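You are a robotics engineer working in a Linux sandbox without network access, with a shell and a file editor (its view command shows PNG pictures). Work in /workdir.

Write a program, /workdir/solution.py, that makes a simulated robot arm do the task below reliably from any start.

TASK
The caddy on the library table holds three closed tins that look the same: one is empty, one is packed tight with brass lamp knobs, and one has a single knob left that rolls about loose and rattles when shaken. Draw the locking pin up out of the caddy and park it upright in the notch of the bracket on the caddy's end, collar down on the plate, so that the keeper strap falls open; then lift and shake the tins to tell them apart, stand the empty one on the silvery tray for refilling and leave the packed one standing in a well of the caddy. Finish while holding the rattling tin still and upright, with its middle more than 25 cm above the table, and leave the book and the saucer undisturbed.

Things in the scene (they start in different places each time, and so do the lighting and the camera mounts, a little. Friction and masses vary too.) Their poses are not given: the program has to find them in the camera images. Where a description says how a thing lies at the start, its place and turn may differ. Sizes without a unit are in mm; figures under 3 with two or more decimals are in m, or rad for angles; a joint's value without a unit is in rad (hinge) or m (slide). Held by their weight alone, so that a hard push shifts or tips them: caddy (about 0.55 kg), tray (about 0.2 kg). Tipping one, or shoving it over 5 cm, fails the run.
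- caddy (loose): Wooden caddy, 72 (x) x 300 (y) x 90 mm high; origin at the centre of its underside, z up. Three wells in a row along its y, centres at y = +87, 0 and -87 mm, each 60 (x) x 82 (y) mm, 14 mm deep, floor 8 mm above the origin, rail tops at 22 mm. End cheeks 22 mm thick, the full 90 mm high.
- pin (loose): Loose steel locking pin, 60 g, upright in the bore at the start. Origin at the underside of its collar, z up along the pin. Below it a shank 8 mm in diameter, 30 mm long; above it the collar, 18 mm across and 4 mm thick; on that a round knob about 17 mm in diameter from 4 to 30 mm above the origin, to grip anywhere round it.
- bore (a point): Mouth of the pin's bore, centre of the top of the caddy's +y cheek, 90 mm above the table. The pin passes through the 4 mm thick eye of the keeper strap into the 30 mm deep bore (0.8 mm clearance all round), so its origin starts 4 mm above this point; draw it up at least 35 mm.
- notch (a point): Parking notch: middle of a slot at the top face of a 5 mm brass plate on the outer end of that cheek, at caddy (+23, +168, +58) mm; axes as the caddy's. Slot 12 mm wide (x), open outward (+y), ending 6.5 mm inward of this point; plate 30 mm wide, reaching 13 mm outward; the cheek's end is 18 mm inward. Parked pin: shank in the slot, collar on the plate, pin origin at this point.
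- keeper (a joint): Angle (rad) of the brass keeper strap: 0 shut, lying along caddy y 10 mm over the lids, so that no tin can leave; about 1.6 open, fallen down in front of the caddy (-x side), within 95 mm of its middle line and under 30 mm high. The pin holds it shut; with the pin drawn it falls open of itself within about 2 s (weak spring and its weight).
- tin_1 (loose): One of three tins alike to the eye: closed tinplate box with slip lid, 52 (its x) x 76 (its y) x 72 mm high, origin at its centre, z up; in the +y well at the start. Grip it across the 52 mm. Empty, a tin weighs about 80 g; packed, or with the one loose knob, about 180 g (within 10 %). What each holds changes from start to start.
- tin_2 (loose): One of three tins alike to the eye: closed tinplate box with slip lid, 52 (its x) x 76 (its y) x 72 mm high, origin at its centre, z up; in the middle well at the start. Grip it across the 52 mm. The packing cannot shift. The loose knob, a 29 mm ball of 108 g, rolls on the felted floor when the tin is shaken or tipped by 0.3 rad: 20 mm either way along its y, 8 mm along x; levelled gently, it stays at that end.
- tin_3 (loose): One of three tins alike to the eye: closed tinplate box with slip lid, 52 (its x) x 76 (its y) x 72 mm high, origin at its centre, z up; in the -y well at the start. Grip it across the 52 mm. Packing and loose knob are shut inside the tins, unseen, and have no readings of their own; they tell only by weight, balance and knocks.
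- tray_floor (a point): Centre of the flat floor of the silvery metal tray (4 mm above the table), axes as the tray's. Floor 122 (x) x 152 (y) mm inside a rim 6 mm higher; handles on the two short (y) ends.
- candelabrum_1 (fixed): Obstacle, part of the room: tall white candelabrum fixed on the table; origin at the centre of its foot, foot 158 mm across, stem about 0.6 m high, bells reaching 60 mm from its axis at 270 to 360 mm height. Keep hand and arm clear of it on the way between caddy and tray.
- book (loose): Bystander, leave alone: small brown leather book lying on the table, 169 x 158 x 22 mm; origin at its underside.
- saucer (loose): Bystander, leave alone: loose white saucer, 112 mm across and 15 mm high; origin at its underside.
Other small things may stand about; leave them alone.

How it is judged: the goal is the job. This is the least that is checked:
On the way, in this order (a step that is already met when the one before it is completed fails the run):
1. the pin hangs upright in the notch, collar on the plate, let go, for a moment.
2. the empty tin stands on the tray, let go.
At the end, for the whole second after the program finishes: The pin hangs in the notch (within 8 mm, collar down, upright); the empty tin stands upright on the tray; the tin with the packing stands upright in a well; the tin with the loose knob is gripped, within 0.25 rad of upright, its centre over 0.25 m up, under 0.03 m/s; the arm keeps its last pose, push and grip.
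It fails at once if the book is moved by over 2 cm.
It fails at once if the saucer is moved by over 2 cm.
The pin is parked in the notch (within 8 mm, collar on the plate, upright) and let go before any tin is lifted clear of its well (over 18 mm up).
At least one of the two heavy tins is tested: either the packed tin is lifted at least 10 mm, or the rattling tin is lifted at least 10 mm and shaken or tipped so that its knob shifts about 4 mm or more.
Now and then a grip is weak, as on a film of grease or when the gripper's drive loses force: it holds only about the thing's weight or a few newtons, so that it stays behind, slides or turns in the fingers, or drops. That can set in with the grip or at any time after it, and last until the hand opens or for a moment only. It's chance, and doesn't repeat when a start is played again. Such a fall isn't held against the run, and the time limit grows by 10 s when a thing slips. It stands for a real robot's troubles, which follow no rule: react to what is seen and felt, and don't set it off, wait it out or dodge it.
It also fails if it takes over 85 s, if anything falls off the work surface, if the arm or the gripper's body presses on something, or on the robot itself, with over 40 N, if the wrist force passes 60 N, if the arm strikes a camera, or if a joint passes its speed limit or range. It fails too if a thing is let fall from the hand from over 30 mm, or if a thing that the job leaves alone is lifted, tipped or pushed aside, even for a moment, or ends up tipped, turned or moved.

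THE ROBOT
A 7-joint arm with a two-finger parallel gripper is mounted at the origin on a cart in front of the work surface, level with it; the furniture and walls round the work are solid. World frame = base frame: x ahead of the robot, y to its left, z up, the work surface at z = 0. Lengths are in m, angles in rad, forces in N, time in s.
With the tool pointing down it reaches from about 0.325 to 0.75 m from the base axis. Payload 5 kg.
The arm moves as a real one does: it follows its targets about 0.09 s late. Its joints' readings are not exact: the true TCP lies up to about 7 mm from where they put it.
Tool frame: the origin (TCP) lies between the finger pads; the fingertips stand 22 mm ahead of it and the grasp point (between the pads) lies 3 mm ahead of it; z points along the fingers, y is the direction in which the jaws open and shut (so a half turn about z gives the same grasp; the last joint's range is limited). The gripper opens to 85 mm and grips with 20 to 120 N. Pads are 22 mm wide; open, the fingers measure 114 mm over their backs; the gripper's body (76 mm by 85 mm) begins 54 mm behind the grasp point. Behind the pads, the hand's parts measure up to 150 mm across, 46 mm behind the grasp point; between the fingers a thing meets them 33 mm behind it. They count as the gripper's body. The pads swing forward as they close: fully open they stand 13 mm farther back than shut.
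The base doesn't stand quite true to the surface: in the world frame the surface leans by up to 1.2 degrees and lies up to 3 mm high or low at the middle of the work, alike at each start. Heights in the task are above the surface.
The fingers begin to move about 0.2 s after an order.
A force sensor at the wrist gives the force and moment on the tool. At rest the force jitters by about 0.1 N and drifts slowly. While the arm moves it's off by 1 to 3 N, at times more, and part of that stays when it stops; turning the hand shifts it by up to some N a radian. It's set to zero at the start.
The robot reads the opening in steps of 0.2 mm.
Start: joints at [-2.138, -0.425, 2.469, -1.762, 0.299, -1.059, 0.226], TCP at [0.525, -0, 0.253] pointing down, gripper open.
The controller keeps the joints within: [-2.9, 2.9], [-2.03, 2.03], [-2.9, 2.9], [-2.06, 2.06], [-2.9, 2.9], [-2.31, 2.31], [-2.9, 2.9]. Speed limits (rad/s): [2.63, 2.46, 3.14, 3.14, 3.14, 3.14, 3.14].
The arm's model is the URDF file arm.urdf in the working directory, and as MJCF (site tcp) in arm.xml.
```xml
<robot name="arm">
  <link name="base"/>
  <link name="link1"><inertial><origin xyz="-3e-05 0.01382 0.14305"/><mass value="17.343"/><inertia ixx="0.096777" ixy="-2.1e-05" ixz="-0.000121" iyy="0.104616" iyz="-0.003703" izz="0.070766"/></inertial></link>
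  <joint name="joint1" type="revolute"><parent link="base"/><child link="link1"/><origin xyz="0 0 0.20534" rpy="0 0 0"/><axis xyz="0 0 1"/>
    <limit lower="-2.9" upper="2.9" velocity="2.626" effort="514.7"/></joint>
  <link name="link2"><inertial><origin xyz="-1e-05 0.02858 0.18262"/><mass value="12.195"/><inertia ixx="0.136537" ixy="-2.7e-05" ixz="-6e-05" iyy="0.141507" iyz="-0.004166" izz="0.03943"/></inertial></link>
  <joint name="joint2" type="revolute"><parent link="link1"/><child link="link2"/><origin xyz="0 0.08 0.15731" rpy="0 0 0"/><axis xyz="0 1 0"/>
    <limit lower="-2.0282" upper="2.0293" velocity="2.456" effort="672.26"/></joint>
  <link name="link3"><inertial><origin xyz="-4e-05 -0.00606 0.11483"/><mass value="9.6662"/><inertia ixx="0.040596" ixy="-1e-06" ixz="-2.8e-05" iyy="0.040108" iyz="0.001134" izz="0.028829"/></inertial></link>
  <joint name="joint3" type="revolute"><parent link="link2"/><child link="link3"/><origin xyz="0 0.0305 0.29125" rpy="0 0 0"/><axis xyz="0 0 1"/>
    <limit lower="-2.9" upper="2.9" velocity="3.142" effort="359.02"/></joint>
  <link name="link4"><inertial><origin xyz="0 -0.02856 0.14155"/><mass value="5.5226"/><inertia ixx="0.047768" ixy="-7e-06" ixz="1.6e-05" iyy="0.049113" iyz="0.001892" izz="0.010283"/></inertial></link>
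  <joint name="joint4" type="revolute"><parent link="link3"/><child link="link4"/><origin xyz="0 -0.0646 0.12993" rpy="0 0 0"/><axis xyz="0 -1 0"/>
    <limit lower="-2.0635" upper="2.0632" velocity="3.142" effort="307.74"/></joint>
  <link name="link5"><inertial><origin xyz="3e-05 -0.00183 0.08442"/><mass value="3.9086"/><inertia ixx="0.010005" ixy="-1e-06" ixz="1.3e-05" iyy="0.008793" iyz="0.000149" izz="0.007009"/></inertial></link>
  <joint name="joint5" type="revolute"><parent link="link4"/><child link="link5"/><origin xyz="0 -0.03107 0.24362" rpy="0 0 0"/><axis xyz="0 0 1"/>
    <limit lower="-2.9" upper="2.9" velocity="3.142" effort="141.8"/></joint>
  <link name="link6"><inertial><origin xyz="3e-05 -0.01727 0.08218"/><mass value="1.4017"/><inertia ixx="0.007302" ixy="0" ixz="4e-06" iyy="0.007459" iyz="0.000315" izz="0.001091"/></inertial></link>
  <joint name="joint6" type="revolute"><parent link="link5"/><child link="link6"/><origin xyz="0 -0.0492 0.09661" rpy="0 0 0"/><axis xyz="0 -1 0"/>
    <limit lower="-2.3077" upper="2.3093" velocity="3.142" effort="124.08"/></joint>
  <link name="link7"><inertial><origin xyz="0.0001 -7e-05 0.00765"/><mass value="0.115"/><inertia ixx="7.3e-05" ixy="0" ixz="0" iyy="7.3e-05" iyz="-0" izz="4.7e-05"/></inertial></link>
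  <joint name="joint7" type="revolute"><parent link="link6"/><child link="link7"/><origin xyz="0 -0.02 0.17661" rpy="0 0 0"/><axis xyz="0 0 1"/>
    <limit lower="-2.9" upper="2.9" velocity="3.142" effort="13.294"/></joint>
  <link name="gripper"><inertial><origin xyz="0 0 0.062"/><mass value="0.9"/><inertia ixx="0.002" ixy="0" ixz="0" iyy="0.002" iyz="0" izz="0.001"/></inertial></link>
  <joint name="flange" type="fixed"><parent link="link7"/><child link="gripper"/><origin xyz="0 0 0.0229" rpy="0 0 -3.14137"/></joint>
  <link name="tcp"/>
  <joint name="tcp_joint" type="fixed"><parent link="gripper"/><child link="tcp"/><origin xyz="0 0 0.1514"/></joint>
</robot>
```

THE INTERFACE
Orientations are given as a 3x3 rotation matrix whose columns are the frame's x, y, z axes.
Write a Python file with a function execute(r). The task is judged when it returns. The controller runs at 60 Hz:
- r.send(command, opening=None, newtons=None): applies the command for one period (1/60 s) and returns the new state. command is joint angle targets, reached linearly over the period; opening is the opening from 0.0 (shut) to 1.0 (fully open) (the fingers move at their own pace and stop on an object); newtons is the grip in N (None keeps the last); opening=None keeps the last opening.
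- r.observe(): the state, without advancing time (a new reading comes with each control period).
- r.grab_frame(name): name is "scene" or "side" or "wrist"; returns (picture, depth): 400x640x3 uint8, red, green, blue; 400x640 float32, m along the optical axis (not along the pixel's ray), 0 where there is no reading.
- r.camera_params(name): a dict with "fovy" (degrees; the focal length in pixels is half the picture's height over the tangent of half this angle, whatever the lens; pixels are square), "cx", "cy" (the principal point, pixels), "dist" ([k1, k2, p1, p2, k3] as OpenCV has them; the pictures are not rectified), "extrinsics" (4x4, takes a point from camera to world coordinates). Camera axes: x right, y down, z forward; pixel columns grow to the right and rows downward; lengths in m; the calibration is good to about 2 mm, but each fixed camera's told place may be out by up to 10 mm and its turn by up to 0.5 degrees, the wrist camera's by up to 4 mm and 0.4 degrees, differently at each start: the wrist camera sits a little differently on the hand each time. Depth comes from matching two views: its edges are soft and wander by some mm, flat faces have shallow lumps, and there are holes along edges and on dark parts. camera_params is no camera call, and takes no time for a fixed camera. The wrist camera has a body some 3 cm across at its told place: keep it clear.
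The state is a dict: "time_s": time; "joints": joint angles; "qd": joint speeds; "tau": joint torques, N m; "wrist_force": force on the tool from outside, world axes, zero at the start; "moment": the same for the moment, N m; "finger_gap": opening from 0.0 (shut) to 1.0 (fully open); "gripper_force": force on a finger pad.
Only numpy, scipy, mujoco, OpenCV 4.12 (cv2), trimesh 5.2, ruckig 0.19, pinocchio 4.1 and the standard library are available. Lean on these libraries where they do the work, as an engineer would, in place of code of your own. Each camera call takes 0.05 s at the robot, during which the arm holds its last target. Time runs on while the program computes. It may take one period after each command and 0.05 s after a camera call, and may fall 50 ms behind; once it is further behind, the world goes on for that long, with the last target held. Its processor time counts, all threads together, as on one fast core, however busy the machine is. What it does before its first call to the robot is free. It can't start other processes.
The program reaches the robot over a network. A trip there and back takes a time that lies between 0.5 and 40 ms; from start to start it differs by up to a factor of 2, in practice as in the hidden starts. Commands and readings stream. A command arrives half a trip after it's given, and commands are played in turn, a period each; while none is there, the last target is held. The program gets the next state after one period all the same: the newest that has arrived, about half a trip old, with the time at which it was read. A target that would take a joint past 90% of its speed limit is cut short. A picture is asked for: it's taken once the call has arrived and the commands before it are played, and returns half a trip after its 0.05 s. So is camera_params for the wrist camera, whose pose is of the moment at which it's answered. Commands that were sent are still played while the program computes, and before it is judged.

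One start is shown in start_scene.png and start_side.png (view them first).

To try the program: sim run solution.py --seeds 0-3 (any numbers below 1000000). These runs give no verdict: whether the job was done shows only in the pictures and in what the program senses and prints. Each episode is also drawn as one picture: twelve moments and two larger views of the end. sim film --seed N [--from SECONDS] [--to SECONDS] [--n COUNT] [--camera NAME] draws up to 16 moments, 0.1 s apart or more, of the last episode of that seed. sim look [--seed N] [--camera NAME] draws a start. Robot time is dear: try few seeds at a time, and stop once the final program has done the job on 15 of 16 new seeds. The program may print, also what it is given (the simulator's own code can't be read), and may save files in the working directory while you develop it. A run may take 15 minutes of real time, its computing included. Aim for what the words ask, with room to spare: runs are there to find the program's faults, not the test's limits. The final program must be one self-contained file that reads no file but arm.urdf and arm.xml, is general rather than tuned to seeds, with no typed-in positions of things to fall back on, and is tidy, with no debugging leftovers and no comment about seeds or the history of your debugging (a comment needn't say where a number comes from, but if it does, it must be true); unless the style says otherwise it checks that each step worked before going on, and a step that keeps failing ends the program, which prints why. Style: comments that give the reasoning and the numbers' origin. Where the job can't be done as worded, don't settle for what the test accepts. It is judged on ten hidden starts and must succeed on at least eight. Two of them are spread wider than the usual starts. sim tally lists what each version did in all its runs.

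View /workdir/start_scene.png

View /workdir/start_side.png

```bash
cd /workdir; ls -la; cat arm.xml; sim --help; nproc; python -V
```

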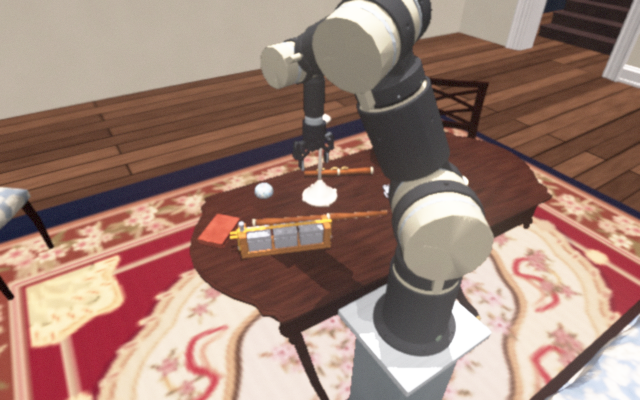

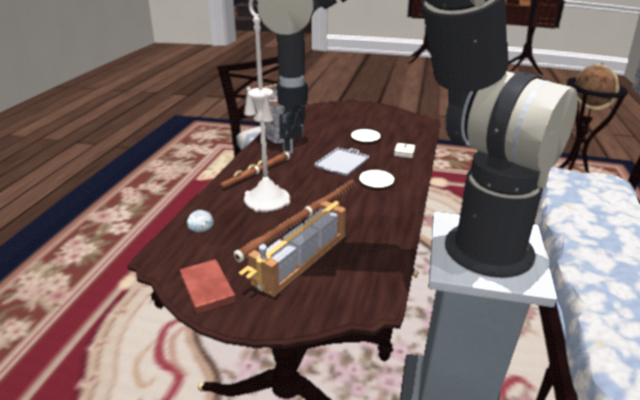

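```text
total 784
drwxr-xr-x  3 agent agent   4096 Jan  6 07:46 .
drwxr-xr-x 23 root  root    4096 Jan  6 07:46 ..
-rw-r--r--  1 agent agent   3500 Jan  1  1970 arm.urdf
-rw-r--r--  1 agent agent   2433 Jan  1  1970 arm.xml
drwxr-xr-x  2 agent agent   4096 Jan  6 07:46 pics
-rw-r--r--  1 agent agent 404712 Jan  1  1970 start_scene.png
-rw-r--r--  1 agent agent 375765 Jan  1  1970 start_side.png
<mujoco model="arm">
  <compiler angle="radian" eulerseq="XYZ"/>
  <worldbody>
    <body name="link1" pos="0 0 0.20534" euler="0 0 0">
      <joint name="joint1" axis="0 0 1" range="-2.9 2.9" armature="33.1"/>
      <inertial pos="-3e-05 0.01382 0.14305" mass="17.343" fullinertia="0.096777 0.104616 0.070766 -2.1e-05 -0.000121 -0.003703"/>
      <body name="link2" pos="0 0.08 0.15731" euler="0 0 0">
        <joint name="joint2" axis="0 1 0" range="-2.0282 2.0293" armature="62.4"/>
        <inertial pos="-1e-05 0.02858 0.18262" mass="12.195" fullinertia="0.136537 0.141507 0.03943 -2.7e-05 -6e-05 -0.004166"/>
        <body name="link3" pos="0 0.0305 0.29125" euler="0 0 0">
          <joint name="joint3" axis="0 0 1" range="-2.9 2.9" armature="11.3"/>
          <inertial pos="-4e-05 -0.00606 0.11483" mass="9.6662" fullinertia="0.040596 0.040108 0.028829 -1e-06 -2.8e-05 0.001134"/>
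          <body name="link4" pos="0 -0.0646 0.12993" euler="0 0 0">
            <joint name="joint4" axis="0 -1 0" range="-2.0635 2.0632" armature="5.47"/>
            <inertial pos="0 -0.02856 0.14155" mass="5.5226" fullinertia="0.047768 0.049113 0.010283 -7e-06 1.6e-05 0.001892"/>
            <body name="link5" pos="0 -0.03107 0.24362" euler="0 0 0">
              <joint name="joint5" axis="0 0 1" range="-2.9 2.9" armature="1.16"/>
              <inertial pos="3e-05 -0.00183 0.08442" mass="3.9086" fullinertia="0.010005 0.008793 0.007009 -1e-06 1.3e-05 0.000149"/>
              <body name="link6" pos="0 -0.0492 0.09661" euler="0 0 0">
                <joint name="joint6" axis="0 -1 0" range="-2.3077 2.3093" armature="1.11"/>
                <inertial pos="3e-05 -0.01727 0.08218" mass="1.4017" fullinertia="0.007302 0.007459 0.001091 0 4e-06 0.000315"/>
                <body name="link7" pos="0 -0.02 0.17661" euler="0 0 0">
                  <joint name="joint7" axis="0 0 1" range="-2.9 2.9" armature="0.0716"/>
                  <inertial pos="0.0001 -7e-05 0.00765" mass="0.115" fullinertia="7.3e-05 7.3e-05 4.7e-05 0 0 -0"/>
                  <body name="gripper" pos="0 0 0.0229" euler="0 0 -3.14137">
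                    <inertial pos="0 0 0.062" mass="0.9" diaginertia="0.002 0.002 0.001"/>
                    <site name="tcp" pos="0 0 0.1514"/>
                  </body>
                </body>
              </body>
            </body>
          </body>
        </body>
      </body>
    </body>
  </worldbody>
</mujoco>usage: sim [-h] {run,look,film,tally} ...

positional arguments:
  {run,look,film,tally}

options:
  -h, --help            show this help message and exit
4
Python 3.13.15
```

```bash
cd /workdir; for c in run look film tally; do sim $c --help; done; ls pics; sim tally
```

```bash
cd /workdir; for s in 0 1 2 3 4 5; do sim look --seed $s; done; ls pics
```

```text
usage: sim run [-h] [--seeds SEEDS] [--film] program

positional arguments:
  program

options:
  -h, --help     show this help message and exit
  --seeds SEEDS
  --film
usage: sim look [-h] [--seed SEED] [--camera CAMERA]

options:
  -h, --help       show this help message and exit
  --seed SEED
  --camera CAMERA
usage: sim film [-h] [--seed SEED] [--from START] [--to STOP] [--n N]
                [--camera CAMERA]

options:
  -h, --help       show this help message and exit
  --seed SEED
  --from START
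  --to STOP
  --n N
  --camera CAMERA
usage: sim tally [-h] [program]

positional arguments:
  program

options:
  -h, --help  show this help message and exit
no runs yet
```

```text
picture: /workdir/pics/look_1.png
picture: /workdir/pics/look_2.png
picture: /workdir/pics/look_3.png
picture: /workdir/pics/look_4.png
picture: /workdir/pics/look_5.png
picture: /workdir/pics/look_6.png
look_1.png
look_2.png
look_3.png
look_4.png
look_5.png
look_6.png
```

```bash
cd /workdir; python -c "
import cv2,numpy as np
ims=[cv2.imread(f'pics/look_{i}.png') for i in range(1,7)]
print(ims[0].shape)
cv2.imwrite('/tmp/m.png',np.vstack([np.hstack(ims[i:i+2]) for i in (0,2,4)]))"
```

View /tmp/m.png

```text
(400, 640, 3)
```

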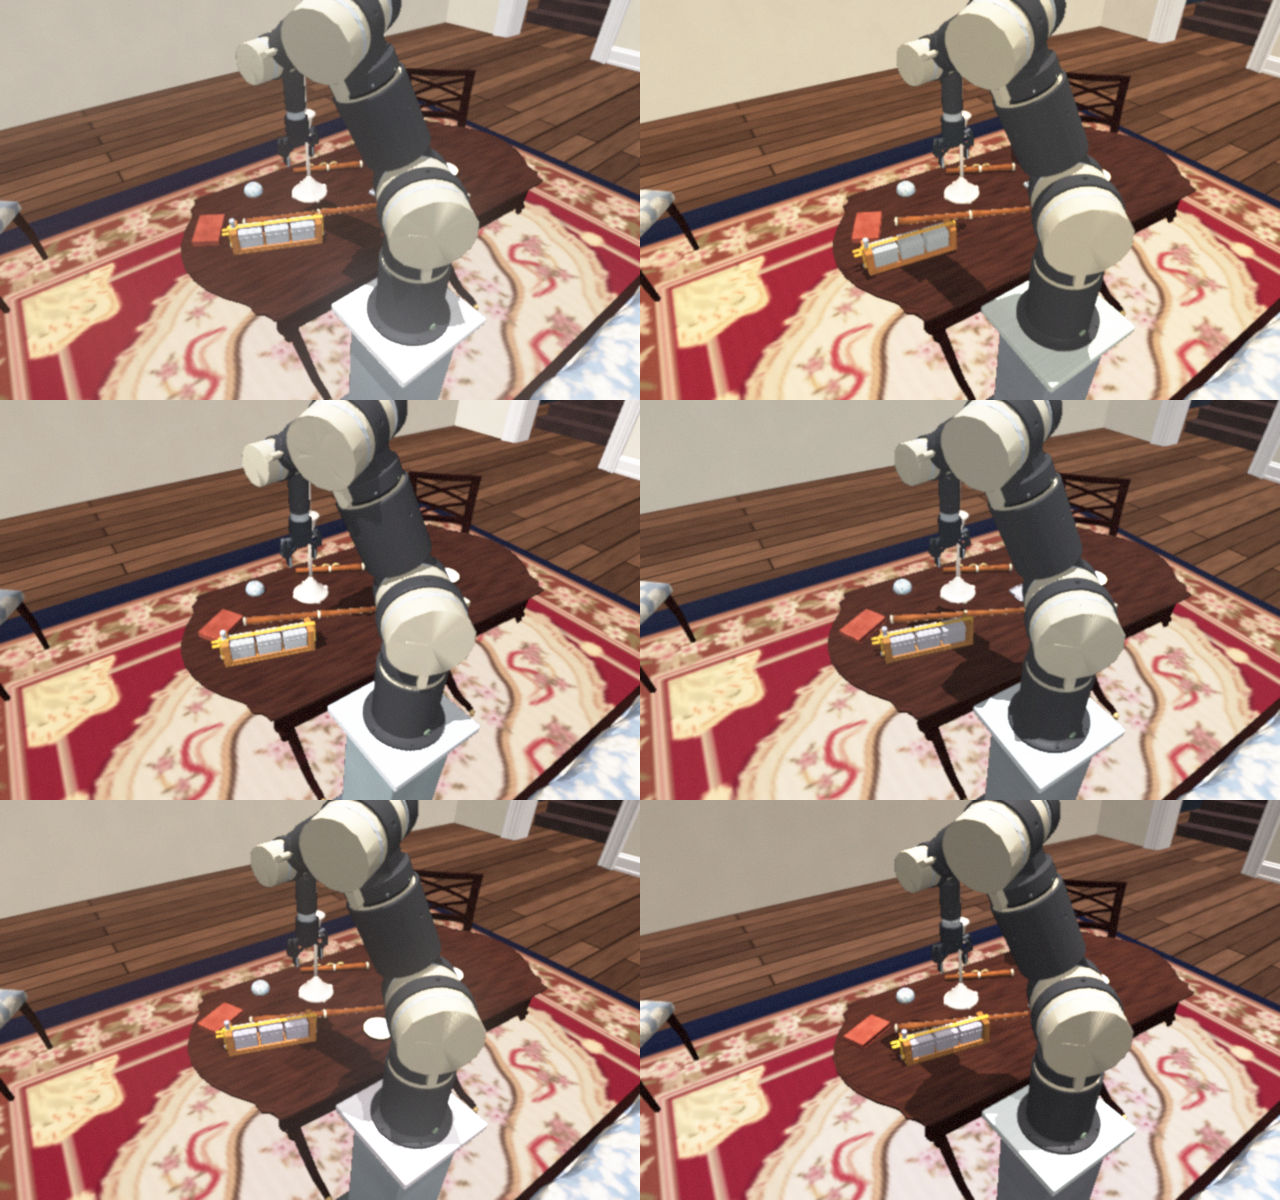

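```bash
cd /workdir; mkdir -p dev; cat > dev/probe0.py <<'E'
import numpy as np, pickle, time
def execute(r):
    d={}
    s=r.observe(); print(s)
    for n in ("scene","side","wrist"):
        p=r.camera_params(n); im,de=r.grab_frame(n)
        d[n]=(im,de,p); print(n,p, r.observe()['time_s'])
    d['s']=r.observe()
    pickle.dump(d,open('/workdir/dev/p0.pkl','wb'))
E
sim run dev/probe0.py --seeds 0; ls dev pics
```

```text
seed 0: ran (1.46 s)
  peaks (forces smoothed over 0.04 s; joint_speed as a share of its limit): {'wrist_N': 0.04, 'joint_speed': 0.0}
  printed:
    {'time_s': 0.0, 'joints': array([-2.13839864, -0.42534156,  2.46957119, -1.76234041,  0.29894834,
           -1.05872335,  0.22582175]), 'qd': array([-0.00382218, -0.00167833, -0.0033773 ,  0.00068666,  0.00186294,
            0.00545717,  0.00059687]), 'tau': array([-8.13834039e-01,  5.61610288e+01, -1.46309455e+01,  2.68879270e+01,
           -1.47505049e+00, -3.45029616e-02,  3.43497249e-02]), 'wrist_force': array([0., 0., 0.]), 'moment': array([-0.002476  , -0.00160157, -0.0037243 ]), 'gripper_force': 0.0, 'finger_gap': 1.0001170960187353}
    scene {'fovy': 52.454301896100155, 'cx': 323.7425050263531, 'cy': 206.94479014924687, 'dist': array([-0.02384529,  0.        ,  0.        ,  0.        ,  0.        ]), 'extrinsics': array([[-0.58534852, -0.48390417,  0.65054121, -0.47892274],
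           [-0.80998316,  0.38461738, -0.44271521,  0.58893848],
           [-0.03597773, -0.78607011, -0.61708944,  0.94722884],
           [ 0.        ,  0.        ,  0.        ,  1.        ]])} 0.05
    side {'fovy': 45.573897242825645, 'cx': 311.5132222074053, 'cy': 201.08279674655654, 'dist': array([-0.11282835,  0.        ,  0.        ,  0.        ,  0.        ]), 'extrinsics': array([[-0.97064132, -0.10562906,  0.21609703,  0.17197452],
           [-0.23973308,  0.49798343, -0.833391  ,  1.07713237],
           [-0.01958243, -0.86072935, -0.50868607,  0.7514003 ],
           [ 0.        ,  0.        ,  0.        ,  1.        ]])} 0.1
    wrist {'fovy': 66.30918406586407, 'cx': 318.17319351079965, 'cy': 201.46008576730895, 'dist': array([-0.04987512,  0.        ,  0.        ,  0.        ,  0.        ]), 'extrinsics': array([[ 9.16911910e-05, -9.64876716e-01, -2.62703093e-01,
             5.91116011e-01],
           [-9.99999994e-01, -7.19438299e-05, -8.47887395e-05,
             1.39372320e-02],
           [ 6.29108139e-05,  2.62703099e-01, -9.64876716e-01,
             3.73537985e-01],
           [ 0.00000000e+00,  0.00000000e+00,  0.00000000e+00,
             1.00000000e+00]])} 0.1583
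1 run
dev:
p0.pkl
probe0.py

pics:
look_1.png
look_2.png
look_3.png
look_4.png
look_5.png
look_6.png
```

```bash
cd /workdir; cat > dev/v0.py <<'E'
import pickle,numpy as np,cv2
d=pickle.load(open('dev/p0.pkl','rb'))
def cloud(de,p):
    f=200/np.tan(np.radians(p['fovy'])/2)
    K=np.array([[f,0,p['cx']],[0,f,p['cy']],[0,0,1]])
    u,v=np.meshgrid(np.arange(640),np.arange(400))
    n=cv2.undistortPoints(np.stack([u,v],-1).reshape(-1,1,2).astype(float),K,p['dist']).reshape(400,640,2)
    P=np.dstack([n*de[...,None],de]);E=p['extrinsics']
    return P@E[:3,:3].T+E[:3,3]
rows=[];tops=[]
for n in ('scene','side','wrist'):
    im,de,p=d[n];P=cloud(de,p)
    h=cv2.applyColorMap(np.clip((P[...,2]+.02)/.15*255,0,255).astype(np.uint8),cv2.COLORMAP_TURBO);h[de==0]=0
    rows.append(np.hstack([im[...,::-1],h]))
    top=np.zeros((450,700,3),np.uint8);m=(de>0)&(P[...,2]>-.03)&(P[...,2]<.2)
    a=((0.95-P[m][:,0])/.002).astype(int);b=((0.7-P[m][:,1])/.002).astype(int);k=(a>=0)&(a<450)&(b>=0)&(b<700)
    top[a[k],b[k]]=im[m][k][:,::-1];tops.append(top)
cv2.imwrite('/tmp/m.png',np.vstack(rows));cv2.imwrite('/tmp/t.png',np.hstack(tops[:2]))
E
python dev/v0.py
```

View /tmp/m.png

View /tmp/t.png

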